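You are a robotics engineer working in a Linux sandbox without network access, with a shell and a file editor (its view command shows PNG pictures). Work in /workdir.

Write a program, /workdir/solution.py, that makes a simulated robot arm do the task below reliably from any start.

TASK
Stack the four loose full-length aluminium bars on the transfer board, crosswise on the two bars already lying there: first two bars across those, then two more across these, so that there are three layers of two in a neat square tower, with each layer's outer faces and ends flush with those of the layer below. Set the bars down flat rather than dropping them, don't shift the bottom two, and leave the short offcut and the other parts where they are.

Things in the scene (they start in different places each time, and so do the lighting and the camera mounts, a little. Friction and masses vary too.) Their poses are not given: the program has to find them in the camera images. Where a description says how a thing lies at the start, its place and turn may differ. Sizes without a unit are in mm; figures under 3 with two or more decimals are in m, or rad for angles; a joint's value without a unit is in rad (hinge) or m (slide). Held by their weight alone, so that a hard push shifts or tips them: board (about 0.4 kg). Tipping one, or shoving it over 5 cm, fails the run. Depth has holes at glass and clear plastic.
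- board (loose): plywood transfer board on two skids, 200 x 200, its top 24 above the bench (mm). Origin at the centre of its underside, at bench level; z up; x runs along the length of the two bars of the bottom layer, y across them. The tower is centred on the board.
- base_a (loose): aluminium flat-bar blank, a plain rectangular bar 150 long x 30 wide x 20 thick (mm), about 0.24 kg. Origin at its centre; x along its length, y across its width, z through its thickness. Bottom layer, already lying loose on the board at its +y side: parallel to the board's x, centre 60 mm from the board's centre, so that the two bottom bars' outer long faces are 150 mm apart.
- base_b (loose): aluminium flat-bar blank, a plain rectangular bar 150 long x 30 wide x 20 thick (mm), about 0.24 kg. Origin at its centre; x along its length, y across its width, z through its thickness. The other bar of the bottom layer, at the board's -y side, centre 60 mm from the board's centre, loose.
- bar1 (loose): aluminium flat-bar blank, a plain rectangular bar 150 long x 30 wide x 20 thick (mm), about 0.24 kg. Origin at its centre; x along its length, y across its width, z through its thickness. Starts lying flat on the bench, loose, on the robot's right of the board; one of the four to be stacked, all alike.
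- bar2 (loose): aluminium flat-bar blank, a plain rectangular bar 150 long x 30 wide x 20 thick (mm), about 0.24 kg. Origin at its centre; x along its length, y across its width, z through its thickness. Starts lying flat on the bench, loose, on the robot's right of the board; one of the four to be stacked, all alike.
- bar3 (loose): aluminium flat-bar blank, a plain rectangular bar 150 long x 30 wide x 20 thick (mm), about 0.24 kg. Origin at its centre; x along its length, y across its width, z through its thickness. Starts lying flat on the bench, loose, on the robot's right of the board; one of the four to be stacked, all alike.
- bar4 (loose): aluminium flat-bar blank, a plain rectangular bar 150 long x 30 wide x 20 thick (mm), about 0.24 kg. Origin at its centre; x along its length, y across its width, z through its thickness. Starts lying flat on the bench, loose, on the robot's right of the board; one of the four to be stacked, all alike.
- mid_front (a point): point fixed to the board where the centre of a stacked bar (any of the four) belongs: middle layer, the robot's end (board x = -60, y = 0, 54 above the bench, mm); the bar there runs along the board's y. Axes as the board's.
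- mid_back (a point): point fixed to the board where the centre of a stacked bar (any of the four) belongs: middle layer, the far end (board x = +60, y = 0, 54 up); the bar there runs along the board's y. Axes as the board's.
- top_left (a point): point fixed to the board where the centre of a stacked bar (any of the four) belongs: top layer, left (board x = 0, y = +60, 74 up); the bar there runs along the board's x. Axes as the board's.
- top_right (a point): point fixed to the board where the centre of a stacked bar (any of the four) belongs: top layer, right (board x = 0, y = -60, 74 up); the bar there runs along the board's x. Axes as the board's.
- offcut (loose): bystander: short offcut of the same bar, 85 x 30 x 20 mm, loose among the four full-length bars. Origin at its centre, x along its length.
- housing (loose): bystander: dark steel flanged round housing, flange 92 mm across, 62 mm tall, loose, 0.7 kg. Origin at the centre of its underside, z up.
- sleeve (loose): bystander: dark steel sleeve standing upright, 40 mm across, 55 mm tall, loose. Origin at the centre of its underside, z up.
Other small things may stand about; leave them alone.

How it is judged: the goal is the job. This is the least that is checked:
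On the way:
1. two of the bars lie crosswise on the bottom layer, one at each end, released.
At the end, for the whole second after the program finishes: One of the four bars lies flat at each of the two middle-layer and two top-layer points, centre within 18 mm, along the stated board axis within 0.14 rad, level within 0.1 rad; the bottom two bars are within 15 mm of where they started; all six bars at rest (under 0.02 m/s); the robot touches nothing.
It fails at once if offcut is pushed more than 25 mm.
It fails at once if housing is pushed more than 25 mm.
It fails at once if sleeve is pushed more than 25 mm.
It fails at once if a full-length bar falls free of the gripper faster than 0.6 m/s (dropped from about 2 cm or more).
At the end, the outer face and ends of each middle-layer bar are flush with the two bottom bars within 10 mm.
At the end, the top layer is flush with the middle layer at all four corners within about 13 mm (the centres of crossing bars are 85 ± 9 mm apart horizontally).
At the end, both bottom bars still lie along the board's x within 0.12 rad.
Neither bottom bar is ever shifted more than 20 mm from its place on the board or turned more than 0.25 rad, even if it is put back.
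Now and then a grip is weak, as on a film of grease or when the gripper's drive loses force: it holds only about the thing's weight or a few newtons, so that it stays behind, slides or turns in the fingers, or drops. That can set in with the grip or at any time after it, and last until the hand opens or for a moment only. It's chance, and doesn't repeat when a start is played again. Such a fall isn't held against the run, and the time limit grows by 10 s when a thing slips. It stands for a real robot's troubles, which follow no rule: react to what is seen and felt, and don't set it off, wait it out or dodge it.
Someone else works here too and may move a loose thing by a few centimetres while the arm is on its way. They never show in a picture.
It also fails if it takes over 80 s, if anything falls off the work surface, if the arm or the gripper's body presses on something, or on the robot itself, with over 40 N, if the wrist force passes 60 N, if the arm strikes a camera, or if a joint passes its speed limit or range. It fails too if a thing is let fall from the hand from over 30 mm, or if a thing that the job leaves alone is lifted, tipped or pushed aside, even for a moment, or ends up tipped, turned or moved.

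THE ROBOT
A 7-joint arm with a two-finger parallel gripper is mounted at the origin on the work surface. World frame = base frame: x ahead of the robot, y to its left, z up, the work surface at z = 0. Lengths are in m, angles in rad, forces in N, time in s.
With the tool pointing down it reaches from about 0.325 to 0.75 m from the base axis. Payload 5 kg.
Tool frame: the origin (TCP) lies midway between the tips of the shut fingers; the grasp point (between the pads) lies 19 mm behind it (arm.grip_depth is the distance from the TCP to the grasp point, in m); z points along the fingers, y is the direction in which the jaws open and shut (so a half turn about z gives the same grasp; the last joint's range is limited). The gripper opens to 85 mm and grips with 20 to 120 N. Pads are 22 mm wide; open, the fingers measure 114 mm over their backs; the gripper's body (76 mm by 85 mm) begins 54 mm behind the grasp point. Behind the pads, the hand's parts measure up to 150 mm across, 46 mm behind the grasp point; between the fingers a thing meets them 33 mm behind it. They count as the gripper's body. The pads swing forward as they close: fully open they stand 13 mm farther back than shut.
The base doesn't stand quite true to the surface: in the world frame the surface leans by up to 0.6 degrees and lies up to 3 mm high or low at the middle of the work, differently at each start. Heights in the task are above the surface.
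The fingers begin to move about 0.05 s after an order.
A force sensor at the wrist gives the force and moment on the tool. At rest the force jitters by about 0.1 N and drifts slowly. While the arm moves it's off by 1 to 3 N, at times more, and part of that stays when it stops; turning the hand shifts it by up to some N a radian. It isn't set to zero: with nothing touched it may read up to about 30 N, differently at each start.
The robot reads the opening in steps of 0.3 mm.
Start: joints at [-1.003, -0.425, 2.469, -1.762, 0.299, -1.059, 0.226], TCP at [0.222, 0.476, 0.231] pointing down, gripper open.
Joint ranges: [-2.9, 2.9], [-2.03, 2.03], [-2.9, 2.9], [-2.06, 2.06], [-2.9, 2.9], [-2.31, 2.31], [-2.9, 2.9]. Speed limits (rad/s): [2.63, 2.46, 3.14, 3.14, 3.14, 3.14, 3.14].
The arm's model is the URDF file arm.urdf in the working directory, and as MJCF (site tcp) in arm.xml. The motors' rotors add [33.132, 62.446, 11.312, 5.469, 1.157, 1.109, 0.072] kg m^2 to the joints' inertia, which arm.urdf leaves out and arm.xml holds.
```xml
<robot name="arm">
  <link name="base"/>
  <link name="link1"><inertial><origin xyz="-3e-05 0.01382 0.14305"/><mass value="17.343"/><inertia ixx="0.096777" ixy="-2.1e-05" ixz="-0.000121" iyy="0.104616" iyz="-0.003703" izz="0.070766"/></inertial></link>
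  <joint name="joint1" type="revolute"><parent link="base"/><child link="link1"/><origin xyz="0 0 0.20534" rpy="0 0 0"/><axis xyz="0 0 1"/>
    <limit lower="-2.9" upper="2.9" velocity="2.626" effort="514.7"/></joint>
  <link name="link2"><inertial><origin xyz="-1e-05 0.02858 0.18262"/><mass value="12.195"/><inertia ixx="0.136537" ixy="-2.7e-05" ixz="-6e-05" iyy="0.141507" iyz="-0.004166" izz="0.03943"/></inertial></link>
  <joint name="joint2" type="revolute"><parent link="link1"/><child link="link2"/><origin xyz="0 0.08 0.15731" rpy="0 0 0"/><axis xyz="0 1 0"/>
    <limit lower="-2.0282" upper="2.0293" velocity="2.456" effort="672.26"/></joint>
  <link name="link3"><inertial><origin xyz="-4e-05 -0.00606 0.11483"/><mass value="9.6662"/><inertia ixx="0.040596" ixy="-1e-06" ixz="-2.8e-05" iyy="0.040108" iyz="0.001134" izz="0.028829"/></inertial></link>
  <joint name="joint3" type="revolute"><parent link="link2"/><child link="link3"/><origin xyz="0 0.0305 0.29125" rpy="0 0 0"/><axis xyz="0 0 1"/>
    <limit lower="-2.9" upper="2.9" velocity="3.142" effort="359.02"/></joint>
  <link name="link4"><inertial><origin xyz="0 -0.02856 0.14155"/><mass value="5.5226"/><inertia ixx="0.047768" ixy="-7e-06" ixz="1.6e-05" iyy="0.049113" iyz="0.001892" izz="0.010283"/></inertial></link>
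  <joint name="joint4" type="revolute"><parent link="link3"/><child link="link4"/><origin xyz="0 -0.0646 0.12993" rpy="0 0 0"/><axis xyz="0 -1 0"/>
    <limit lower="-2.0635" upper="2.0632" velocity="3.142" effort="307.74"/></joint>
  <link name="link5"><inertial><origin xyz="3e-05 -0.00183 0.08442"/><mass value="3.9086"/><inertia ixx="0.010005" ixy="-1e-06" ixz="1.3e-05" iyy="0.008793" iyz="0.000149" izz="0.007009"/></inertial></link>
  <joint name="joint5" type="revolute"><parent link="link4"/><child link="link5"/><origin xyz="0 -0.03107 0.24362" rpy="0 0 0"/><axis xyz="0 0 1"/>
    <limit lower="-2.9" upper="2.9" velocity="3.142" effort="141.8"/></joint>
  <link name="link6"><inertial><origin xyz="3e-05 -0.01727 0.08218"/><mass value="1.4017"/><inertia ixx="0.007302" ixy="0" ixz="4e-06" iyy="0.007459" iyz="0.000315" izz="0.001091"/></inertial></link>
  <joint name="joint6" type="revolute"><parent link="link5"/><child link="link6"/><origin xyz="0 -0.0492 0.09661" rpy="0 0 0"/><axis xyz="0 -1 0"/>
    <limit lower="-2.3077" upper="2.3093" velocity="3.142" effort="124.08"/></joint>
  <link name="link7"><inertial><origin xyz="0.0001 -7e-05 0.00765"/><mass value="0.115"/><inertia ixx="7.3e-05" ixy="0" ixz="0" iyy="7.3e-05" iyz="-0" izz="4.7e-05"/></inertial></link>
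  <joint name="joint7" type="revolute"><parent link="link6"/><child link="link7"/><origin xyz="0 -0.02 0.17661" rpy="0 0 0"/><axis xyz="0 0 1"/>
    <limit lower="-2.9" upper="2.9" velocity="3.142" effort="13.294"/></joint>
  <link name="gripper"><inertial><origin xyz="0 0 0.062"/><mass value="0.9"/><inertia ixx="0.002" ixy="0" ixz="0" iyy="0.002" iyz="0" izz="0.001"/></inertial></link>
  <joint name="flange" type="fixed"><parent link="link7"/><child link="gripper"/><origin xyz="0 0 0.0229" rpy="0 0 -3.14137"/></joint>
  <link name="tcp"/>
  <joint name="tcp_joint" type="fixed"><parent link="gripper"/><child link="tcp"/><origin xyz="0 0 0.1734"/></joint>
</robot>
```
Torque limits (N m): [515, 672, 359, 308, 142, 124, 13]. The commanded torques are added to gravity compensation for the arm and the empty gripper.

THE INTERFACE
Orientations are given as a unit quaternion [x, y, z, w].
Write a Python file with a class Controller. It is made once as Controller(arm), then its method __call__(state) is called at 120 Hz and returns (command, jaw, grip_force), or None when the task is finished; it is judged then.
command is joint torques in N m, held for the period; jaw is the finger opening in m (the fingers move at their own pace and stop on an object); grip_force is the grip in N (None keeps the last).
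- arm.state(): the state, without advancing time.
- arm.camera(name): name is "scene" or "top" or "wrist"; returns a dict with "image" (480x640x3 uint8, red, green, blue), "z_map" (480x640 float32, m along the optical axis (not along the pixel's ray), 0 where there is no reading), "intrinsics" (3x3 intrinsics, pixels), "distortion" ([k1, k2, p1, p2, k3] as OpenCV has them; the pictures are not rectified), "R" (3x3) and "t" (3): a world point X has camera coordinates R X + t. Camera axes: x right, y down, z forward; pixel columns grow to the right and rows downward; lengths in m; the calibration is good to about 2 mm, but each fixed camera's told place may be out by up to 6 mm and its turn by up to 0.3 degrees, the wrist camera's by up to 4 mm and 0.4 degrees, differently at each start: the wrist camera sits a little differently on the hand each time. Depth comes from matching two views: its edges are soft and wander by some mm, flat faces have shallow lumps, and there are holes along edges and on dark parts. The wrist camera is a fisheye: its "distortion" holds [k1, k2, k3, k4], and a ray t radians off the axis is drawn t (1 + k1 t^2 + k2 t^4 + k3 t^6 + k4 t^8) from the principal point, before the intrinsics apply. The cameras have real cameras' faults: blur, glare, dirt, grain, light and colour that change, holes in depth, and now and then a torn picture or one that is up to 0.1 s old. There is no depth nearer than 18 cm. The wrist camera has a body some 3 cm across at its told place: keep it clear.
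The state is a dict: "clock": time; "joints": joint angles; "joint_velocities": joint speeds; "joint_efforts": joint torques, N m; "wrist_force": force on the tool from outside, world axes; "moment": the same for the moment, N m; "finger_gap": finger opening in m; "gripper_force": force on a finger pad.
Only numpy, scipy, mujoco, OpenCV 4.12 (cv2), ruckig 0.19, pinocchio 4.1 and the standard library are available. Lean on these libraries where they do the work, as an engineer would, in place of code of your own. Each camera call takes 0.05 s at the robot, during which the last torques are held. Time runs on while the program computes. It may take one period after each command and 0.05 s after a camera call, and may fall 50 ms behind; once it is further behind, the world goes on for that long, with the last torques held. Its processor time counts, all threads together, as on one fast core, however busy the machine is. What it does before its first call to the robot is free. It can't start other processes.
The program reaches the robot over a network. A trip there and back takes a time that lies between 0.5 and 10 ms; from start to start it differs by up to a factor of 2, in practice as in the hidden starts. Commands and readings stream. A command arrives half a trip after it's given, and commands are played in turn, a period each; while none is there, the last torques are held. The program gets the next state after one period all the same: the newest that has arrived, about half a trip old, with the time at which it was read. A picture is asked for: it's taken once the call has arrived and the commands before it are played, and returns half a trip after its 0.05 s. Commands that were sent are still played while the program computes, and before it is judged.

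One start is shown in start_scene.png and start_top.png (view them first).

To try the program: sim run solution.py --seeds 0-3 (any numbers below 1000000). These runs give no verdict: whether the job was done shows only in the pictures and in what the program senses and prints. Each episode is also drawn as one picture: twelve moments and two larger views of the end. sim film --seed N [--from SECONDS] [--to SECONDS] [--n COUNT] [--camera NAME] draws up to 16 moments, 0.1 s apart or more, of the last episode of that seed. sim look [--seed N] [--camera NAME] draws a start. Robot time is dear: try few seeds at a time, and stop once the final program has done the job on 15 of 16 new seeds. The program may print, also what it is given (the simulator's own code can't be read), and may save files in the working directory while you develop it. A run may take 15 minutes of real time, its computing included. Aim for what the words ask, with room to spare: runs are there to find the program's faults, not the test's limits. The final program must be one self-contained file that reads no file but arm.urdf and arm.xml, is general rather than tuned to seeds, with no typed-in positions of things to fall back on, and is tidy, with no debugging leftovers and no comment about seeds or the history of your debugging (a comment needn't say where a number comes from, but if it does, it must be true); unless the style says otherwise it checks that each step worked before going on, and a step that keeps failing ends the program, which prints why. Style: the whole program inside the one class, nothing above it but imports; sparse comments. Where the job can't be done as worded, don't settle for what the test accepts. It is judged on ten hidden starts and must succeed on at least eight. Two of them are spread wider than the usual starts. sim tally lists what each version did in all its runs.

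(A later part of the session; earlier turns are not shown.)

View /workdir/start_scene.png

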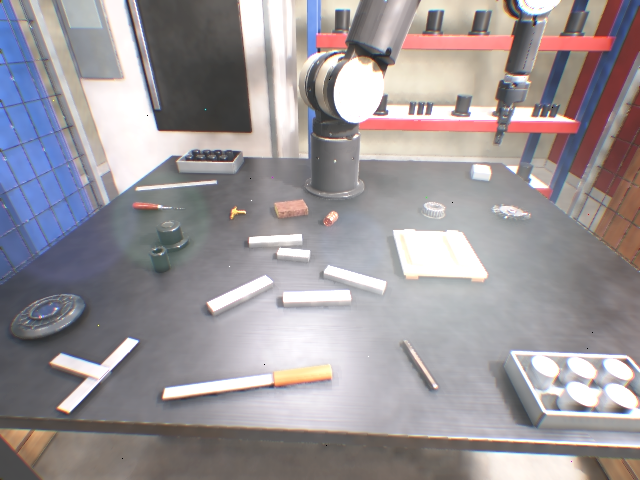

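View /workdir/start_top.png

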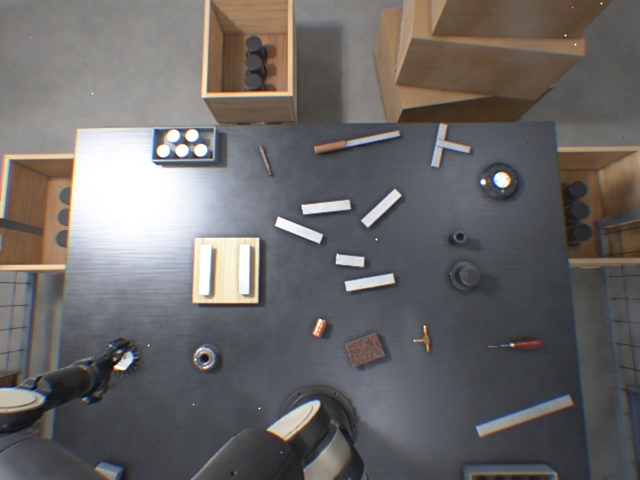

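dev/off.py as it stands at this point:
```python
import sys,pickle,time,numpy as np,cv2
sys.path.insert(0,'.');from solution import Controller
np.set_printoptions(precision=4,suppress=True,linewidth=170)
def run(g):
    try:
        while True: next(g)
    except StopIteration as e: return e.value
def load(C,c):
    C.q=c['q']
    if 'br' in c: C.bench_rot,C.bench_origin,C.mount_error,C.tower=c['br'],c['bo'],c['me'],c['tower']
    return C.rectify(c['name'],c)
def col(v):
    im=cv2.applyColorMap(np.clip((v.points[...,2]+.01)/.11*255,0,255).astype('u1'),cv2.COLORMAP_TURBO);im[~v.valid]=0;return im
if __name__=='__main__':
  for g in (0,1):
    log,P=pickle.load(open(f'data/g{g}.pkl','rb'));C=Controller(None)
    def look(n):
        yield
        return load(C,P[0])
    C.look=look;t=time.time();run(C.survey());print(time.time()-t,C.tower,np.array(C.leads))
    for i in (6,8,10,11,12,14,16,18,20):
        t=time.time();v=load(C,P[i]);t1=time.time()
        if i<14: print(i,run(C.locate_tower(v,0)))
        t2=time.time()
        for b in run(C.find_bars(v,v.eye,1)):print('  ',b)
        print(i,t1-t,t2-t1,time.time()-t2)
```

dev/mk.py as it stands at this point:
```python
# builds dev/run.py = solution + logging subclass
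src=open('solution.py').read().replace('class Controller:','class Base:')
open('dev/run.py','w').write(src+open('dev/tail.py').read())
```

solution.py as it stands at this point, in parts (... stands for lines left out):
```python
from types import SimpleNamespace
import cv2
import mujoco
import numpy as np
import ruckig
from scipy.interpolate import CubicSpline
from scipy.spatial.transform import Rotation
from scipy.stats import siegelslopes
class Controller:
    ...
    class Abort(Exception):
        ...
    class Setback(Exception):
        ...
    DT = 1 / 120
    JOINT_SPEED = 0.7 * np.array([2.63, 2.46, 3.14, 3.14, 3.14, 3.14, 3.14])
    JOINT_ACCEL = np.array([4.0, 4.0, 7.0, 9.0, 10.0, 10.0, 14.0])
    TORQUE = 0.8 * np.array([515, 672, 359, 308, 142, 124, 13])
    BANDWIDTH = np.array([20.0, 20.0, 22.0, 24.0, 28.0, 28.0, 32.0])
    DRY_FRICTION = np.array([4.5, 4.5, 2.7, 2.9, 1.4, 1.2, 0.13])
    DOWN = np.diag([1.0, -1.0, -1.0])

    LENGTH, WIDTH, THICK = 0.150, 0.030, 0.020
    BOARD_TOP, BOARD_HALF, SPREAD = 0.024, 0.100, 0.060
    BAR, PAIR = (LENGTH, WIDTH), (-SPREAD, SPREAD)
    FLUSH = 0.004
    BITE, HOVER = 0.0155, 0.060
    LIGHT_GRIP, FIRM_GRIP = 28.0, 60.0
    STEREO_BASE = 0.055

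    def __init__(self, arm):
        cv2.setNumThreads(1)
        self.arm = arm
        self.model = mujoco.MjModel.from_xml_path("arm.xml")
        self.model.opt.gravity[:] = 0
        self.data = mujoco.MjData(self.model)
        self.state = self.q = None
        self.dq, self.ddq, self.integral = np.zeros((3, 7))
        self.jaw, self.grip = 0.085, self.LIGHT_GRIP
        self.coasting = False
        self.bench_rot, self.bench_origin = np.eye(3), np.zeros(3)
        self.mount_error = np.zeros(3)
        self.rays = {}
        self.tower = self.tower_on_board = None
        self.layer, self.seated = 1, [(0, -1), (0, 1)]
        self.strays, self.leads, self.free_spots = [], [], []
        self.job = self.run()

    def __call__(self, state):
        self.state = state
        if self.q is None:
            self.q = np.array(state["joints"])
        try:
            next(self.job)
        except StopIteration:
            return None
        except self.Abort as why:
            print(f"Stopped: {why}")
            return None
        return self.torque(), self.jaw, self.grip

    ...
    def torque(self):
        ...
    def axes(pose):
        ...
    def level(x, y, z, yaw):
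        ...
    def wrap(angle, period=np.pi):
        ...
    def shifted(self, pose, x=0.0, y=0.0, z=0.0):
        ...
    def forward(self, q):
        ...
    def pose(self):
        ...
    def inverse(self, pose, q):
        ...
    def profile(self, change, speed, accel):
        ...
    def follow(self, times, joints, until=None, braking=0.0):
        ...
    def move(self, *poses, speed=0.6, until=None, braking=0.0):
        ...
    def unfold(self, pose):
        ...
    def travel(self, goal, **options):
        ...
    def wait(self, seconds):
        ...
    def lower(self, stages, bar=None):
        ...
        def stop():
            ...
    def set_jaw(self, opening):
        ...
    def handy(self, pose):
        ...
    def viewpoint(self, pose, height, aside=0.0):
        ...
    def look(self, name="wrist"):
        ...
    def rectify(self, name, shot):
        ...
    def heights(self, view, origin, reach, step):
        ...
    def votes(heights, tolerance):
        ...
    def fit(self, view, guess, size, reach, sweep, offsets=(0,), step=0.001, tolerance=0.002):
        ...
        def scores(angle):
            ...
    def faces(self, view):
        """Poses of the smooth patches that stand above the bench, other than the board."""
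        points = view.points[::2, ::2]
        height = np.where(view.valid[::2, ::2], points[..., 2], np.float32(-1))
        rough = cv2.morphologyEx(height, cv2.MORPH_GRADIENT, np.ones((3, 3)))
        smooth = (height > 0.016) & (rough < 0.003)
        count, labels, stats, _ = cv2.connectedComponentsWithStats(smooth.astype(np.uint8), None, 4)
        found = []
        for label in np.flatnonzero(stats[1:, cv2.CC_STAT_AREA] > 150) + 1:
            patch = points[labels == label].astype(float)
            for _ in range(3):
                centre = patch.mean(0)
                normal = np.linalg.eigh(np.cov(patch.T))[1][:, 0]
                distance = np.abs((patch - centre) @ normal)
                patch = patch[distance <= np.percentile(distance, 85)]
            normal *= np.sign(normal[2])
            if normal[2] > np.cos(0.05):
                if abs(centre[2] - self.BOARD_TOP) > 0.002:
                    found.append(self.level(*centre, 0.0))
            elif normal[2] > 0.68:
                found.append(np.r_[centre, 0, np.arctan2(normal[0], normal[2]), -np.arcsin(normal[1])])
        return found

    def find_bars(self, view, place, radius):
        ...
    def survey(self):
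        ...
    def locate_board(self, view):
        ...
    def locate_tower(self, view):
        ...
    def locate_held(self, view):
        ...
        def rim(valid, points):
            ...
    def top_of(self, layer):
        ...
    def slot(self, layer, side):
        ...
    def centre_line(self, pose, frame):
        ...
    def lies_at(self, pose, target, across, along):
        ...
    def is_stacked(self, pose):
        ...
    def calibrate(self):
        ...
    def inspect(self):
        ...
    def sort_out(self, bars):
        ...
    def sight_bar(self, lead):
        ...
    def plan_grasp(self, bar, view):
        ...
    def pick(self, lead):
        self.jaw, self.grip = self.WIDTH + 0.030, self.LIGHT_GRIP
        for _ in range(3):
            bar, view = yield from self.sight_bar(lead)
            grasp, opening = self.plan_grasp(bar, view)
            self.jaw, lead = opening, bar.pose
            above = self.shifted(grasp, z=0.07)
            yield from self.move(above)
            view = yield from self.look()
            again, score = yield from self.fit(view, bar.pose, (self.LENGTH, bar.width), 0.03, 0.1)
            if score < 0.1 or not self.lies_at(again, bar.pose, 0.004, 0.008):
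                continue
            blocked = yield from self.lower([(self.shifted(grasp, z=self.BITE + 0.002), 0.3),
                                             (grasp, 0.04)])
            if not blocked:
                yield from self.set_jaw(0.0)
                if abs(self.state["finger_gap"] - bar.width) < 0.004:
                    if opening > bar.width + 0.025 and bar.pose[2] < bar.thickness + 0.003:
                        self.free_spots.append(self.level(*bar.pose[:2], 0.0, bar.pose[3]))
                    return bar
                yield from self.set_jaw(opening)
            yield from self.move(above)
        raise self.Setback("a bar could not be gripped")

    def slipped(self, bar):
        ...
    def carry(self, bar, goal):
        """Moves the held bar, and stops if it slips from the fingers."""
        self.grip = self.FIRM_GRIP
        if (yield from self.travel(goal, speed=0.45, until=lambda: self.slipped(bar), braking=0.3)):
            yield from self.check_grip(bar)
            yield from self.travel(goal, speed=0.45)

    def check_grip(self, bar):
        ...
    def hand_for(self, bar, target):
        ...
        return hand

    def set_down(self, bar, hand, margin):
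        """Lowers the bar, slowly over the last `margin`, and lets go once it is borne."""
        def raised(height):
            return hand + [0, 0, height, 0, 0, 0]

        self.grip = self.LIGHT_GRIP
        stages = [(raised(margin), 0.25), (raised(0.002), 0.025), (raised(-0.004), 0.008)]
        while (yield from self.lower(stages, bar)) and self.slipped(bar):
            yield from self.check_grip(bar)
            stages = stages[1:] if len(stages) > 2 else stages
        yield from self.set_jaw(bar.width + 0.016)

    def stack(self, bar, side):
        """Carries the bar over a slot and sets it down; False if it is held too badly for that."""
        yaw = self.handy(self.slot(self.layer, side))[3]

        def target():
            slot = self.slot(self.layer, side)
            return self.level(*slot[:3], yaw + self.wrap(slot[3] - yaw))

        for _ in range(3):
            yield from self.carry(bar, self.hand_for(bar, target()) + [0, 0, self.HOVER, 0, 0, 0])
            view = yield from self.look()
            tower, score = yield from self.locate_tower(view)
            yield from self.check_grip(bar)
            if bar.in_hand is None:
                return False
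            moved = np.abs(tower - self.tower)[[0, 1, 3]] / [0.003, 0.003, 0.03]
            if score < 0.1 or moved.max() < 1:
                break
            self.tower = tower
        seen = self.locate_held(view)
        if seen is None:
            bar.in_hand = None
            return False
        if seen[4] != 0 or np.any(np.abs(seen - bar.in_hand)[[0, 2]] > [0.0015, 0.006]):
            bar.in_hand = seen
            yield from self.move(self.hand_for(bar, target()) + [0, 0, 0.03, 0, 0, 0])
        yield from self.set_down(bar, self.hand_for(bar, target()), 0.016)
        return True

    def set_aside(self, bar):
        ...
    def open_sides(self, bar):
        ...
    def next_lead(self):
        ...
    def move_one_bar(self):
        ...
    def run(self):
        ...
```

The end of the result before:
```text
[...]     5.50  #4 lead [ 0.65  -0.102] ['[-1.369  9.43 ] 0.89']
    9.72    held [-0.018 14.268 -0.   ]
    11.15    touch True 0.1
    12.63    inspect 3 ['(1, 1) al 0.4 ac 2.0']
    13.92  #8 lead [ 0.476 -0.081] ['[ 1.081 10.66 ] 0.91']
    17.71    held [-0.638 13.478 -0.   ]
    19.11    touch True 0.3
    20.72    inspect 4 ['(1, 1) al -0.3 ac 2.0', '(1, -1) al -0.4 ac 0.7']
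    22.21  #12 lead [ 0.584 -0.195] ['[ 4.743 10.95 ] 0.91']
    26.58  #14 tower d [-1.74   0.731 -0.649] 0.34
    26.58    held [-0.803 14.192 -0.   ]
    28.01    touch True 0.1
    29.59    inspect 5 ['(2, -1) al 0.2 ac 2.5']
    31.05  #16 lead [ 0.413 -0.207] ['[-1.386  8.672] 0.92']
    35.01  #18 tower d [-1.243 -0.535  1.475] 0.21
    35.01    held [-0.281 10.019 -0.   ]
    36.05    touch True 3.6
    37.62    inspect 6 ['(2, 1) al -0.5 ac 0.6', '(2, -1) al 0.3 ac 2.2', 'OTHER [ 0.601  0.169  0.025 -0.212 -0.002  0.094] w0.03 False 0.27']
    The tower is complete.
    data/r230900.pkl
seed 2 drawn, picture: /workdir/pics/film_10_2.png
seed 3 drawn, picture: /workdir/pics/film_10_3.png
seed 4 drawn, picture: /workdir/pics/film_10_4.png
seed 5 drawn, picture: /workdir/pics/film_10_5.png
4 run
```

```bash
cd /workdir; cat > dev/f.py <<'E'
import pickle,numpy as np,sys
np.set_printoptions(precision=1,suppress=True,linewidth=200)
for n in sys.argv[1:]:
    L,_=pickle.load(open(f'data/r{n}.pkl','rb'));F=L[:,36:39];k=60
    D=np.linalg.norm(F[k:]-F[:-k],axis=1);D[F[k:,2]<F[:-k,2]]=0;o=[]
    while D.max()>9:
        i=D.argmax();o.append((round(L[i+k,0],2),round(D[i]),'jaw%.0f'%(L[i+k,44]*1e3),'g%.0f'%L[i+k,43]));D[max(0,i-80):i+80]=0
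    print(n,[tuple(map(str,x)) for x in sorted(o)])
E
python dev/f.py 230898 230897 231159 230900
python - <<'E'
import pickle,numpy as np
np.set_printoptions(precision=2,suppress=True,linewidth=200)
for n,a,b,k in ((230900,32.8,36.3,8),(231159,34.4,36,6),(230898,11.3,11.6,1)):
  L,_=pickle.load(open(f'data/r{n}.pkl','rb'));print(n)
  for r in L[(L[:,0]>a)&(L[:,0]<b)][::k]: print('%.2f'%r[0],r[36:39],r[39:42]*100,(r[42]*1e3).round(1),r[43].round(1))
E
cat > dev/bias.py <<'E'
from off import *
C=Controller(None)
for n in (230898,230897,231159,230900):
  N=pickle.load(open(f'data/r{n}.pkl','rb'))[1]
  for i in range(3,N):
    c=pickle.load(open(f'data/r{n}_{i}.pkl','rb'));v=load(C,c)
    if C.pose()[2]<.17 or c['name']!='wrist':continue
    b,_=run(C.locate_board(v));o=[];A=C.axes(C.pose())
    for bar in run(C.find_bars(v,b,.16)):
        if bar.whole:
            d=(bar.pose-b)[:3]@C.axes(b)*1e3;o.append('z%.0f (%.1f %.1f) a%.0f side%+.0f'%(d[2],d[0],d[1],1e3*C.wrap(bar.pose[3]-b[3],np.pi/2),np.sign(((bar.pose-b)[:3]@A)[1])))
    print(n,i,b[:2]*1e3,'yaw %.1f'%C.pose()[3],o)
E
python dev/bias.py
```

```text
230898 [('7.58', '54', 'jaw0', 'g60'), ('11.39', '24', 'jaw46', 'g63'), ('16.53', '59', 'jaw0', 'g60'), ('19.91', '22', 'jaw46', 'g62'), ('25.41', '46', 'jaw0', 'g60'), ('28.93', '18', 'jaw46', 'g62'), ('34.12', '51', 'jaw0', 'g60'), ('37.55', '20', 'jaw46', 'g62')]
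230897 [('7.58', '62', 'jaw0', 'g60'), ('10.52', '23', 'jaw46', 'g63'), ('15.31', '54', 'jaw0', 'g60'), ('19.26', '24', 'jaw46', 'g63'), ('24.52', '61', 'jaw0', 'g60'), ('28.18', '24', 'jaw46', 'g63'), ('33.77', '48', 'jaw0', 'g60'), ('37.15', '24', 'jaw46', 'g62')]
231159 [('7.72', '55', 'jaw0', 'g59'), ('11.49', '27', 'jaw46', 'g63'), ('16.42', '46', 'jaw0', 'g60'), ('19.65', '20', 'jaw46', 'g62'), ('25.26', '63', 'jaw0', 'g59'), ('29.18', '19', 'jaw46', 'g62'), ('34.68', '48', 'jaw0', 'g60'), ('38.52', '43', 'jaw0', 'g60'), ('42.37', '26', 'jaw46', 'g63')]
230900 [('7.54', '48', 'jaw0', 'g60'), ('11.18', '21', 'jaw46', 'g62'), ('16.04', '60', 'jaw0', 'g60'), ('19.12', '15', 'jaw46', 'g62'), ('24.32', '52', 'jaw0', 'g60'), ('28.03', '21', 'jaw46', 'g62'), ('33.16', '54', 'jaw0', 'g60'), ('36.07', '48', 'jaw46', 'g71')]
230900
32.81 [  5.81 -15.32  -2.55] [-103.33  -29.43  -53.23] 59.9 0.0
32.88 [  5.77 -15.44  -2.44] [-104.24  -30.25  -52.66] 59.6 0.0
32.94 [  5.89 -15.36  -2.68] [-103.79  -30.51  -52.87] 50.4 0.0
33.01 [  5.84 -15.24  -2.49] [-101.77  -30.79  -52.88] 40.7 0.0
33.08 [  5.16 -15.18  -2.49] [-101.25  -25.49  -52.87] 30.4 0.0
33.14 [  4.55 -13.23  11.82] [-59.91   1.62 -52.99] 29.5 26.8
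33.21 [  5.53 -15.96   5.91] [-113.29  -14.4   -54.67] 28.6 58.5
33.27 [  6.61 -14.75  -6.1 ] [-100.13  -35.04  -52.65] 28.6 59.6
33.34 [  5.55 -14.81  -6.61] [-99.97 -29.11 -51.54] 28.6 59.6
33.41 [  4.91 -16.31  -5.17] [-101.61  -34.49  -52.85] 28.6 59.6
33.48 [  5.23 -15.42  -4.49] [-102.45  -31.56  -53.6 ] 28.6 59.6
33.54 [  5.24 -16.17  -2.8 ] [-102.78  -29.68  -52.75] 28.6 59.6
33.61 [  5.92 -16.59  -2.63] [-114.99  -28.32  -54.2 ] 28.6 59.7
33.67 [  4.91 -18.21  -3.23] [-123.59  -22.72  -53.37] 28.6 59.7
33.74 [  5.4  -17.47  -4.16] [-116.51  -22.31  -49.88] 28.6 59.7
33.81 [  4.54 -19.18  -4.68] [-119.18  -23.03  -49.13] 28.6 59.6
33.88 [  4.49 -17.37  -4.62] [-109.56  -28.38  -44.05] 28.6 59.6
33.94 [  5.77 -15.88  -4.24] [-97.72 -33.15 -41.27] 28.6 59.6
34.01 [  5.86 -15.06  -3.05] [-97.26 -33.48 -38.29] 28.6 59.6
34.08 [  5.5  -14.29  -4.58] [-96.7  -34.83 -35.29] 28.6 59.6
34.14 [  5.62 -13.89  -4.86] [-97.19 -34.55 -31.12] 28.6 59.7
34.21 [  4.53 -13.26  -4.35] [-93.6  -35.41 -26.72] 28.6 59.7
34.27 [  6.42 -12.94  -4.92] [-93.16 -35.78 -22.17] 28.6 59.7
34.34 [  5.58 -12.88  -3.99] [-91.77 -37.85 -18.47] 28.6 59.7
34.41 [  4.07 -13.93  -6.54] [-93.2  -39.41 -15.56] 28.6 59.7
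34.48 [  5.63 -12.31  -3.99] [-82.33 -41.48  -9.63] 28.6 59.7
34.54 [ 6.45 -9.99 -4.16] [-67.3  -43.84  -6.4 ] 28.6 59.7
34.61 [  7.31 -10.91  -4.18] [-68.84 -46.79  -5.12] 28.6 59.7
34.67 [  6.64 -10.53  -4.97] [-68.3  -44.97  -1.96] 29.2 26.3
34.74 [  6.17 -11.99  -4.67] [-76.38 -40.69  -1.46] 28.0 65.9
34.81 [  5.81 -12.38  -4.59] [-82.3  -39.99  -1.35] 28.0 65.7
34.88 [  5.69 -12.66  -4.47] [-86.85 -38.18  -1.59] 28.0 65.7
34.99 [  5.64 -12.67  -4.6 ] [-86.55 -37.59  -1.29] 28.0 65.7
35.06 [  5.38 -12.76  -3.84] [-87.89 -36.97  -1.87] 28.0 65.7
35.12 [  5.84 -12.55  -3.02] [-88.57 -39.39  -0.81] 28.0 65.8
35.19 [  5.62 -12.3   -4.18] [-86.65 -37.65  -0.49] 28.0 65.8
35.26 [  5.83 -13.38  -4.49] [-87.18 -36.52  -0.94] 28.0 65.7
35.33 [  5.79 -12.47  -5.78] [-85.64 -37.08  -1.13] 28.0 65.7
35.39 [  5.77 -12.42  -5.98] [-86.15 -37.78  -1.74] 28.0 65.7
35.46 [  5.77 -12.27  -5.01] [-83.87 -38.96  -3.43] 28.0 65.7
35.52 [  5.82 -12.36  -4.23] [-83.17 -38.58  -2.54] 28.0 65.8
35.59 [  5.52 -12.72  -4.31] [-85.03 -39.21  -2.5 ] 28.0 65.7
35.66 [  5.38 -12.76  -4.74] [-87.67 -38.21  -2.03] 28.0 65.7
35.73 [  5.59 -12.34  -4.03] [-82.71 -38.19  -2.92] 28.0 65.7
35.79 [  5.51 -12.49  -4.71] [-85.17 -37.22  -1.66] 28.0 65.8
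35.86 [  5.76 -12.44  -4.77] [-85.17 -38.17  -2.34] 28.0 65.8
35.92 [  5.73 -12.43  -4.65] [-85.55 -38.6   -2.75] 28.0 65.7
35.99 [  5.73 -12.55  -4.6 ] [-84.35 -39.59  -2.11] 28.0 65.8
36.06 [ -1.19 -11.66  42.78] [-64.   111.04  -3.05] 28.0 71.4
36.12 [  4.91 -12.74  -3.33] [-86.93 -31.07  -2.86] 30.7 0.0
36.19 [  6.04 -12.54  -1.98] [-85.11 -39.46  -3.36] 40.1 0.0
36.26 [  5.87 -12.31  -2.09] [-84.09 -39.22  -3.04] 46.0 0.0
231159
34.41 [-5.72  3.85 -3.49] [ 7.67 15.31  5.25] 58.7 0.0
34.46 [-5.74  4.03 -3.51] [ 8.57 15.48  3.07] 51.6 0.0
34.51 [-5.74  3.98 -3.58] [ 9.2  15.93  4.33] 44.3 0.0
34.56 [-5.73  4.   -3.49] [ 9.05 14.14  3.73] 36.9 0.0
34.61 [-12.42   8.79  33.74] [ 75.37 101.25   3.75] 29.5 23.2
34.66 [-4.64  3.42 13.61] [-0.65 -2.62  3.46] 29.5 28.7
34.71 [-7.97  8.26 35.08] [90.68 63.16  3.48] 28.9 59.6
34.76 [-6.34  4.09 -6.93] [ 8.25 20.72  3.96] 28.6 59.7
34.81 [-6.    4.78 -8.2 ] [10.3  15.67  4.4 ] 28.6 59.7
34.86 [-6.04  4.14 -7.8 ] [ 9.31 17.26  3.77] 29.5 28.8
34.91 [-6.82  3.27 -6.27] [ 8.69 15.86  4.38] 29.5 16.0
34.96 [-5.02  3.45 -5.38] [ 8.01 14.61  4.05] 29.5 10.7
35.01 [-5.66  3.75 -3.08] [ 8.95 14.59  3.38] 24.8 0.0
35.06 [-5.56  3.62 -2.04] [ 8.22 16.31  3.59] 16.8 0.0
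35.11 [-5.9   3.86 -2.15] [ 8.53 16.24  4.61] 8.6 0.0
35.16 [-5.98  4.1  -2.54] [ 8.66 14.92  4.89] 1.2 0.0
35.21 [-5.44  3.79 -2.59] [ 9.44 13.51  3.38] 0.0 0.0
35.26 [-5.53  4.12 -3.01] [ 9.5  14.78  3.64] 0.0 0.0
35.31 [-5.35  3.41 -3.36] [ 7.08 13.11  4.03] 0.0 0.0
35.36 [-5.39  3.73 -3.53] [ 7.1  14.28  4.45] 0.0 0.0
35.41 [-5.66  3.6  -3.53] [ 7.76 13.18  4.57] 0.0 0.0
35.46 [-5.5   3.6  -3.48] [ 6.81 14.03  4.54] 0.0 0.0
35.51 [-5.67  3.75 -4.02] [ 7.71 13.82  3.61] 0.0 0.0
35.56 [-5.62  3.69 -4.69] [ 7.67 15.5   4.86] 5.9 0.0
35.61 [-4.96  3.74 -4.47] [ 7.69 15.84  3.83] 13.3 0.0
35.66 [-5.61  4.32 -3.41] [ 7.5  14.46  3.95] 20.7 0.0
35.71 [-5.93  3.74 -3.19] [ 7.88 15.01  3.08] 28.3 0.0
35.76 [-5.42  4.36 -2.28] [ 7.74 15.61  3.68] 35.7 0.0
35.81 [-5.12  3.03 -2.7 ] [ 3.21 15.37  2.89] 43.4 0.0
35.86 [-5.92  1.87 -2.53] [-3.35 17.92  3.9 ] 50.7 0.0
35.91 [-5.1   2.28 -3.12] [ 1.79 16.07  3.52] 58.1 0.0
35.96 [-5.46  2.47 -3.43] [ 6.57 15.29  3.65] 59.9 0.0
230898
11.31 [ -0.41  -3.6  -15.4 ] [13.86 17.69 -5.75] 28.6 59.8
11.32 [ -0.43  -3.57 -15.42] [12.83 17.85 -5.63] 28.6 59.8
11.32 [ -0.5   -3.75 -15.47] [12.44 16.55 -5.34] 28.6 59.8
11.33 [ -0.6   -3.78 -15.72] [11.87 17.78 -5.3 ] 28.6 59.8
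11.34 [ -0.37  -3.64 -15.7 ] [13.18 17.58 -5.06] 28.6 59.8
11.35 [ -0.41  -3.71 -15.55] [12.89 16.98 -4.21] 28.6 59.8
11.36 [ -0.76  -3.72 -12.97] [13.87 18.2  -4.08] 28.6 60.1
11.37 [-3.61 -4.02  0.21] [ 8.19 73.72 -4.29] 28.6 61.8
11.38 [-4.03 -4.1   4.38] [ 8.25 84.48 -4.46] 28.6 62.2
11.38 [-4.56 -4.12  6.48] [ 5.66 94.   -5.59] 28.6 62.4
11.39 [-4.71 -3.8   7.71] [12.75 93.66 -3.52] 28.6 62.6
11.40 [-4.61 -3.76  6.75] [12.53 96.1  -4.6 ] 28.6 62.6
11.41 [-4.54 -3.83  5.48] [11.07 91.48 -3.38] 28.6 62.5
11.42 [-4.3  -3.89  4.45] [ 7.87 89.69 -5.38] 28.6 62.4
11.43 [  1.3   -2.69 -15.  ] [21.96 -2.91 -5.14] 29.2 39.1
11.43 [ -0.76  -3.66 -15.67] [11.14 20.84 -6.19] 29.8 8.4
11.44 [ -0.9   -4.27 -14.  ] [ 9.35 20.03 -5.94] 31.0 0.0
11.45 [ -0.43  -3.76 -13.25] [13.63 17.71 -5.07] 32.2 0.0
11.46 [ -0.34  -3.56 -12.78] [13.01 16.3  -5.3 ] 33.3 0.0
11.47 [ -0.4   -3.61 -12.85] [13.69 16.44 -5.68] 34.5 0.0
11.47 [ -0.58  -3.73 -13.05] [13.06 18.4  -5.52] 35.7 0.0
11.48 [ -0.6   -3.8  -13.41] [12.18 18.36 -4.91] 36.9 0.0
11.49 [ -0.63  -3.89 -13.47] [13.08 19.13 -6.52] 38.1 0.0
11.50 [ -0.5   -3.87 -13.23] [12.72 17.53 -5.39] 39.2 0.0
11.51 [ -0.42  -3.72 -13.05] [12.62 16.81 -5.88] 40.4 0.0
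11.52 [ -0.38  -3.73 -13.13] [12.74 17.96 -5.45] 41.9 0.0
11.53 [ -0.49  -3.73 -13.3 ] [13.05 16.94 -5.92] 43.1 0.0
11.53 [ -0.5   -3.77 -13.34] [12.58 17.64 -4.8 ] 44.3 0.0
11.54 [ -0.44  -3.84 -13.2 ] [12.41 18.32 -5.17] 45.1 0.0
11.55 [ -0.41  -3.77 -13.22] [11.62 16.54 -5.53] 45.4 0.0
11.56 [ -0.42  -3.74 -13.26] [12.4  16.78 -5.52] 45.7 0.0
11.57 [ -0.53  -3.76 -13.37] [13.4  17.61 -4.9 ] 45.7 0.0
11.57 [ -0.44  -3.79 -13.37] [13.33 17.64 -4.7 ] 46.0 0.0
11.58 [ -0.38  -3.83 -13.46] [12.13 17.2  -5.84] 46.0 0.0
11.59 [ -0.44  -3.75 -13.4 ] [12.61 17.42 -5.51] 46.0 0.0
230898 3 [521.9786 328.8118] yaw -1.0 ['z20 (-0.6 -59.9) a-19 side-1', 'z20 (-0.1 60.0) a-19 side+1']
230898 7 [522.088  328.1323] yaw 1.1 ['z40 (-59.6 1.3) a-13 side+1']
230898 11 [521.8542 328.2181] yaw 1.1 ['z40 (60.5 0.2) a-16 side-1', 'z40 (-59.3 1.1) a-16 side+1']
230898 15 [521.6159 328.672 ] yaw -0.4 ['z60 (1.1 59.1) a-16 side+1']
230898 19 [520.9301 329.2735] yaw -0.4 ['z60 (2.8 59.0) a-12 side+1', 'z60 (-0.1 -60.1) a-12 side-1']
230897 3 [482.4417 246.1308] yaw -1.1 ['z20 (1.0 -61.1) a3 side-1', 'z20 (-2.5 59.1) a0 side+1']
230897 7 [482.0002 246.2992] yaw -1.5 ['z40 (59.0 -0.8) a-0 side+1']
230897 11 [482.9515 245.7556] yaw 1.7 ['z40 (60.2 -1.0) a-7 side-1', 'z40 (-58.9 0.0) a-1 side+1']
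230897 15 [482.0933 245.823 ] yaw 0.1 ['z60 (1.4 57.4) a-2 side+1']
230897 19 [481.6497 245.5409] yaw 0.1 ['z60 (1.0 57.7) a-2 side+1', 'z60 (-0.7 -60.9) a8 side-1']
231159 3 [529.0802 314.5181] yaw -1.0 ['z20 (1.1 -59.9) a5 side-1', 'z20 (-0.6 58.0) a-15 side+1']
231159 7 [529.5895 314.1007] yaw 1.2 ['z40 (-57.8 -0.4) a12 side+1']
231159 11 [529.7689 313.9596] yaw 1.2 ['z40 (61.1 -0.0) a1 side-1', 'z40 (-58.4 -0.3) a8 side+1']
231159 15 [528.5088 314.4761] yaw -0.4 ['z60 (1.8 57.5) a7 side+1']
231159 21 [528.2105 314.4013] yaw -0.4 ['z60 (2.1 57.8) a8 side+1', 'z60 (2.1 -60.7) a8 side-1']
230900 3 [608.6175 255.9321] yaw -1.2 ['z20 (-1.8 -57.6) a-11 side-1', 'z20 (-2.1 58.7) a-14 side+1']
230900 7 [608.9525 255.5926] yaw 1.4 ['z40 (-60.0 1.5) a2 side+1']
230900 11 [609.0253 255.7804] yaw 1.4 ['z40 (-60.1 0.8) a3 side+1', 'z40 (58.6 0.4) a-9 side-1']
230900 15 [608.5587 255.5586] yaw -0.2 ['z60 (-1.8 58.8) a2 side+1']
230900 19 [608.0382 255.6832] yaw -0.2 ['z60 (-1.3 -59.4) a-5 side-1', 'z60 (-1.9 59.1) a2 side+1']
```

```bash
cd /workdir; python - <<'E'
s=open('solution.py').read()
s=s.replace("    LIGHT_GRIP, FIRM_GRIP = 28.0, 60.0\n","    GRIP = 50.0\n")
s=s.replace("self.jaw, self.grip = 0.085, self.LIGHT_GRIP","self.jaw = 0.085").replace("self.jaw, self.grip = self.WIDTH + 0.030, self.LIGHT_GRIP","self.jaw = self.WIDTH + 0.030")
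s=s.replace("self.jaw, self.grip","self.jaw, self.GRIP").replace("        self.grip = self.FIRM_GRIP\n","").replace("        self.grip = self.LIGHT_GRIP\n","")
s=s.replace('''                                             (grasp, 0.04)])
            if not blocked:
                yield from self.set_jaw(0.0)
''','''                                             (self.shifted(grasp, z=-0.001), 0.04)])
            if not blocked:
                # The pads swing forward as they clamp; rising meanwhile spares the wrist.
                yield from self.set_jaw(bar.width + 0.003)
                self.jaw = 0.0
                yield from self.move(self.shifted(grasp, z=0.002))
''')
s=s.replace("(raised(0.002), 0.025), (raised(-0.004), 0.008)]","(raised(0.002), 0.02), (raised(-0.006), 0.008)]").replace("> [0.0015, 0.006]","> [0.0015, 0.004]")
s=s.replace('''            if normal[2] > np.cos(0.05):
                if abs(centre[2] - self.BOARD_TOP) > 0.002:
                    found.append(self.level(*centre, 0.0))
''','''            if (abs(centre[2] - self.BOARD_TOP) < 0.003
                    and np.abs((centre - self.tower[:3]) @ self.axes(self.tower)).max() < 0.105):
                continue
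            if normal[2] > np.cos(0.05):
                found.append(self.level(*centre, 0.0))
''')
open('solution.py','w').write(s)
t=open('dev/tail.py').read().replace("1e3-4*(","1e3-6*(")
open('dev/tail.py','w').write(t)
open('dev/drop.py','w').write('''
Logged=Controller
class Controller(Logged):
    open_until=-1;n=0;trig=None
    def carry(s,bar,goal):
        if not hasattr(s,'rng'): s.rng=np.random.default_rng(int(s.tower[0]*1e5))
        s.n+=1
        d=np.hypot(*(s.pose()-goal)[:2])
        if s.n in (1,4,6) and d>.15: s.trig=(goal,s.rng.choice([s.rng.uniform(0,.03),s.rng.uniform(.03,.2),s.rng.uniform(.1,.25),s.rng.uniform(0,d)]))
        yield from super().carry(bar,goal)
    def __call__(s,st):
        r=super().__call__(st)
        if r is None: return r
        if s.trig and np.hypot(*(s.pose()-s.trig[0])[:2])<=s.trig[1]+1e-3:
            s.say('DROP',s.trig[1]);s.trig=None;s.open_until=st['clock']+.13
        if st['clock']<s.open_until: return r[0],.034,r[2]
        return r
''')
open('dev/mk.py','a').write("open('dev/rundrop.py','w').write(open('dev/run.py').read()+open('dev/drop.py').read())\n")
E
python dev/mk.py; rm data/r*; sim run dev/rundrop.py --seeds 6-8
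```

```text
seed 6: stopped at 80.00 s: out of time (80.0 s)
  peaks (forces smoothed over 0.04 s; joint_speed as a share of its limit): {'wrist_N': 15.88, 'joint_speed': 0.7}
  printed:
    0.22 survey [ 0.532  0.345  0.044 -0.089  0.     0.   ] [(0.446, 0.051, 1.903), (0.635, 0.042, 1.571), (0.428, -0.189, 1.512), (0.662, -0.261, 1.831)]
    4.20  #3 tower d [-1.692  0.59  -1.336] 0.65
    4.20 calib [ 0.496 -0.559  0.   ] [0.    0.    0.006] [-0.007  0.002  1.   ] [ 1.335 -0.511 20.    -0.017]
    5.40  #4 lead [0.446 0.051] ['[-6.608 -3.337] 0.92']
    8.55 DROP 0.26927037941018017
    Setback: a bar slipped from the fingers
    10.62  #6 tower d [ 0.195 -1.22   1.112] 0.65
    10.68    inspect 2 []
    11.72  #7 lead [0.51  0.182] ['[13.657 99.055] 0.97', '[-23.962 -47.238] 0.88']
    16.07  #9 tower d [ 1.419  0.816 -1.409] 0.34
    16.07    held [-13.139  14.085  -0.   ]
    17.62    touch True 0.2
    19.09  #10 tower d [0.956 1.578 0.51 ] 0.53
    19.19    inspect 3 ['(1, -1) al -1.8 ac 0.7']
    20.43  #11 lead [0.635 0.042] ['[-4.792 -0.277] 0.93']
    24.41    held [ 0.567 14.973 -0.   ]
    25.98    touch True 0.0
    27.48    inspect 4 ['(1, 1) al 0.6 ac 1.9', '(1, -1) al -1.4 ac 1.1']
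    29.17  #15 lead [ 0.428 -0.189] ['[-7.953  2.742] 0.93']
    32.51 DROP 0.4662654337353984
    Setback: a bar slipped from the fingers
    34.77    inspect 4 ['(1, 1) al -0.3 ac 2.7', '(1, -1) al -1.1 ac 0.8']
    35.88  #18 lead [0.48  0.105] ['[-12.622 -65.372] part 0.70']
    36.67  #19 lead [0.467 0.039] ['[0.045 0.56 ] 0.91']
    41.08  #21 tower d [-1.481 -0.968  1.387] 0.32
    41.08    held [ 0.739 15.204 -0.   ]
    42.63    touch True 0.1
    44.20    inspect 5 ['(2, -1) al -1.5 ac 1.5']
    45.88  #23 lead [ 0.662 -0.261] ['[-10.328  -3.487] 0.92']
    49.76 DROP 0.12053716762750152
    Setback: a bar slipped from the fingers
    51.39    inspect 4 ['OTHER [ 0.541  0.407  0.084 -0.089  0.     0.   ] w0.03 True 0.93']
    52.22  #26 lead [0.541 0.407] ['[-0.434  0.814] 0.89', '[ 52.177 -56.776] part 0.66', '[-66.551 -49.819] part 0.65']
    55.35    held [ 0.327 15.597 -0.   ]
    56.92    touch True -0.1
    58.48    inspect 3 ['OTHER [ 0.539  0.401  0.084 -0.121  0.     0.   ] w0.03 True 0.91', 'OTHER [0.593 0.35  0.064 1.411 0.    0.   ] w0.03 True 0.62']
    59.30  #30 lead [0.539 0.401] ['[-0.149  1.046] 0.91', '[ 54.129 -51.088] 0.65', '[-64.975 -46.412] part 0.65']
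    61.62 ASIDE
    65.62    touch True -0.1
    68.25  #32 tower d [ 1.523  0.652 -2.436] 0.39
    68.38    inspect 3 ['OTHER [0.594 0.351 0.064 1.409 0.    0.   ] w0.03 True 0.90', '(1, 1) al 4.7 ac 2.0']
    69.22  #33 lead [0.594 0.351] ['[0.105 0.019] 0.92', '[-64.668  55.672] part 0.51', '[-80.344 -58.343] part 0.48']
    72.38    held [ 0.822 14.809 -0.   ]
    73.94    touch True 0.0
    75.53    inspect 4 ['(1, 1) al 4.1 ac 2.3', '(1, -1) al 0.5 ac 1.7']
    77.53  #37 lead [ 0.652 -0.264] ['[-1.454 -0.24 ] 0.92']
    data/r233118.pkl
seed 7: ran (62.12 s, 0.07 s of it while the program computed)
  peaks (forces smoothed over 0.04 s; joint_speed as a share of its limit): {'wrist_N': 16.2, 'joint_speed': 0.7}
  printed:
    0.22 survey [ 0.454  0.246  0.044 -0.252  0.     0.   ] [(0.656, 0.048, 2.311), (0.452, -0.039, 1.496), (0.653, -0.18, 2.144), (0.548, -0.363, 1.713)]
    4.38  #3 tower d [-0.887  1.907  0.553] 0.65
    4.38 calib [ 0.114 -3.406  0.   ] [ 0.     0.    -0.002] [0.005 0.008 1.   ] [ 0.309  0.519 20.     0.771]
    5.60  #4 lead [0.656 0.048] ['[9.966 9.27 ] 0.92']
    9.65 DROP 0.00209967178338755
    Setback: a bar slipped from the fingers
    11.47    inspect 2 ['OTHER [0.405 0.274 0.064 1.311 0.    0.   ] w0.03 True 0.91']
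    12.40  #8 lead [0.405 0.274] ['[-0.213  0.189] 0.91', '[77.175 41.437] part 0.68', '[ 46.163 -74.822] part 0.74']
    15.46    held [ 0.502 15.521 -0.   ]
    17.03    touch True -0.1
    18.58    inspect 3 ['(1, 1) al 0.4 ac 3.0']
    19.49  #12 lead [0.409 0.274] ['[73.502 42.828] part 0.62', '[ 1.929 -2.29 ] part 0.87', '[ 43.77  -74.579] part 0.72']
    20.19  #13 lead [0.409 0.274] ['[ 2.378 -1.203] 0.93', '[72.422 42.473] part 0.65', '[ 43.028 -73.738] part 0.70']
    Setback: no whole bar lies where one was expected
    21.12    inspect 3 ['(1, 1) al -0.2 ac 2.4']
    22.36  #15 lead [ 0.452 -0.039] ['[12.598  9.831] 0.92']
    26.27    held [ 0.11  14.585 -0.   ]
    27.82    touch True 0.1
    29.38    inspect 4 ['(1, -1) al 0.5 ac 1.0', '(1, 1) al 0.3 ac 2.8']
    31.17  #19 lead [ 0.653 -0.18 ] ['[8.285 9.297] 0.92']
    35.20 DROP 0.008925381220508503
    35.57  #21 tower d [-2.222 -0.006  0.115] 0.34
    Setback: a bar slipped from the fingers
    36.52  #22 tower d [-1.885  0.095  1.614] 0.37
    36.72    inspect 4 ['OTHER [ 0.482  0.321  0.084 -0.256  0.     0.   ] w0.03 True 0.93']
    37.55  #23 lead [0.482 0.321] ['[0.627 0.3  ] 0.90', '[ 43.861 -78.322] part 0.73', '[-71.663 -47.884] part 0.75']
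    40.64    held [ 0.223 15.691 -0.   ]
    42.23    touch True -0.1
    43.73    inspect 5 ['(2, -1) al -0.6 ac 2.0']
    44.62  #27 lead [0.484 0.315] ['[ 41.894 -73.194] part 0.46', '[-35.691   7.385] part 0.50', '[-73.249 -41.876] part 0.64']
    45.36  #28 lead [0.484 0.315] ['[-2.993 -1.314] 0.92', '[ 41.604 -72.662] part 0.68', '[ -35.123 -116.676] part 0.53', '[-73.433 -41.5  ] part 0.69']
    Setback: no whole bar lies where one was expected
    46.23    inspect 5 ['(2, -1) al -0.5 ac 2.2']
    48.06  #30 lead [ 0.548 -0.363] ['[11.819  9.583] 0.92']
    52.29 DROP 0.0038224656526268195
    Setback: a bar slipped from the fingers
    53.76    inspect 5 ['OTHER [ 0.45   0.204  0.084 -0.282  0.     0.   ] w0.03 True 0.90', '(2, -1) al -0.6 ac 3.2']
    54.56  #34 lead [0.45  0.204] ['[78.899 52.826] part 0.50', '[-0.158 -0.255] 0.90', '[-40.902  69.661] part 0.49']
    57.64    held [ 0.855 15.53  -0.   ]
    59.22    touch True -0.1
    60.75    inspect 6 ['(2, 1) al -0.5 ac 2.0', '(2, -1) al -0.0 ac 2.6']
    The tower is complete.
    data/r232899.pkl
seed 8: stopped at 80.00 s: out of time (80.0 s)
  peaks (forces smoothed over 0.04 s; joint_speed as a share of its limit): {'wrist_N': 17.57, 'joint_speed': 0.7}; upsets: ['bar1 was moved 16 mm at 15.9 s']
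  printed:
    0.22 survey [0.428 0.244 0.044 0.276 0.    0.   ] [(0.671, -0.009, 1.893), (0.473, -0.174, 1.571), (0.623, -0.225, 1.412), (0.449, -0.369, 1.117)]
    4.41  #3 tower d [-3.175 -2.573  0.904] 0.65
    4.41 calib [ 1.276 -2.91   0.   ] [0.    0.    0.002] [-0.004 -0.001  1.   ] [-0.302 -0.362 20.    -7.461]
    5.81  #4 lead [ 0.671 -0.009] ['[-10.623   2.553] 0.92']
    9.00 DROP 0.31680210005246034
    Setback: a bar slipped from the fingers
    11.16    inspect 2 []
    12.06  #7 lead [0.471 0.145] ['[ 50.798 -55.365] part 0.72', '[-34.387  44.278] 0.93']
    12.94  #8 lead [0.522 0.09 ] ['[  9.924 -41.572] ODD 0.02 [ 0.532  0.048  0.02  -1.391  0.     0.   ] 0.85']
    Setback: there is no room for the fingers beside a bar
    14.12    inspect 2 []
    15.65  #10 lead [ 0.473 -0.174] ['[-6.653  3.358] 0.92']
    19.96    held [-0.003 16.114 -0.   ]
    21.55    touch True -0.2
    23.24    inspect 3 ['(1, -1) al 0.2 ac 1.7']
    24.91  #14 lead [ 0.623 -0.225] ['[ 4.455 15.82 ] 0.93']
    29.49    held [ 0.722 14.765 -0.   ]
    31.07    touch True -0.1
    32.64    inspect 4 ['(1, -1) al 0.1 ac 1.4', '(1, 1) al -0.6 ac 0.7']
    34.58  #18 lead [ 0.449 -0.369] ['[-3.343 -1.247] 0.89']
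    38.47 DROP 0.28284180376375845
    Setback: a bar slipped from the fingers
    40.17    inspect 4 ['(1, -1) al -0.1 ac 1.2', 'OTHER [0.423 0.102 0.02  0.141 0.    0.   ] w0.03 True 0.77', '(1, 1) al -0.8 ac 0.5']
    41.08  #21 lead [0.412 0.189] ['[ 10.933 -87.131] 0.82', '[26.915  0.76 ] part 0.58', '[-48.45   41.355] part 0.72']
    43.15  #23 lead [0.423 0.102] ['[37.825  6.288] part 0.83', '[16.403 86.801] part 0.60']
    43.97  #24 lead [0.461 0.108] ['[ 63.225 -17.417] 0.85', '[ 19.259 155.142] part 0.79', '[-7.772 -1.151] 0.86', '[-24.594  79.886] part 0.59', '[-95.708 121.577] 0.90']
    47.68  #26 tower d [-1.272  0.426 -4.303] 0.36
    47.68    held [-30.371  16.285  -0.   ]
    49.47    touch True 0.5
    51.02    inspect 5 ['(2, -1) al -0.5 ac 2.2']
    52.10 survey [0.421 0.248 0.044 0.279 0.    0.   ] [(0.533, 0.039, 1.7)]
    54.24  #29 lead [0.533 0.039] ['[-8.378 53.627] part 0.80', '[  3.555 -24.095] 0.73']
    55.92  #31 lead [0.537 0.015] ['[  1.415 -11.498] 0.79']
    57.58  #33 lead [0.538 0.003] ['[-1.161  6.652] 0.76']
    Setback: a bar could not be gripped
    60.77 survey [0.421 0.248 0.044 0.279 0.    0.   ] [(0.533, 0.042, 1.699)]
    62.95  #36 lead [0.533 0.042] ['[-8.638 50.929] part 0.81', '[  3.346 -14.962] ODD 0.02 [0.536 0.027 0.02  1.663 0.    0.   ] 0.86']
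    Setback: there is no room for the fingers beside a bar
    65.03 survey [0.421 0.248 0.044 0.279 0.    0.   ] [(0.53, 0.042, 1.731)]
    67.21  #38 lead [0.53  0.042] ['[-5.127 50.584] part 0.82', '[  6.109 -20.903] 0.74']
    70.69 DROP 0.07780657385242376
    Setback: a bar slipped from the fingers
    72.33    inspect 5 ['(2, -1) al 0.0 ac 4.1']
    73.20  #41 lead [0.413 0.182] ['[35.39  12.123] part 0.57', '[-49.974  52.226] part 0.76']
    74.04  #42 lead [0.413 0.182] ['[66.115 81.323] part 0.74', '[ -7.652 123.517] part 0.93', '[110.088 -91.045] 0.87', '[22.511  8.792] part 0.57', '[ -6.904 115.669] part ODD 0.02 [0.406 0.298 0.044 0.284 0.    0.   ] 0.35', '[-49.586  52.16 ] part 0.72']
    78.83    held [ 0.504 16.129 -0.   ]
    data/r233158.pkl
seed 6 drawn, picture: /workdir/pics/film_13_6.png
seed 7 drawn, picture: /workdir/pics/film_13_7.png
seed 8 drawn, picture: /workdir/pics/film_13_8.png
3 run
```

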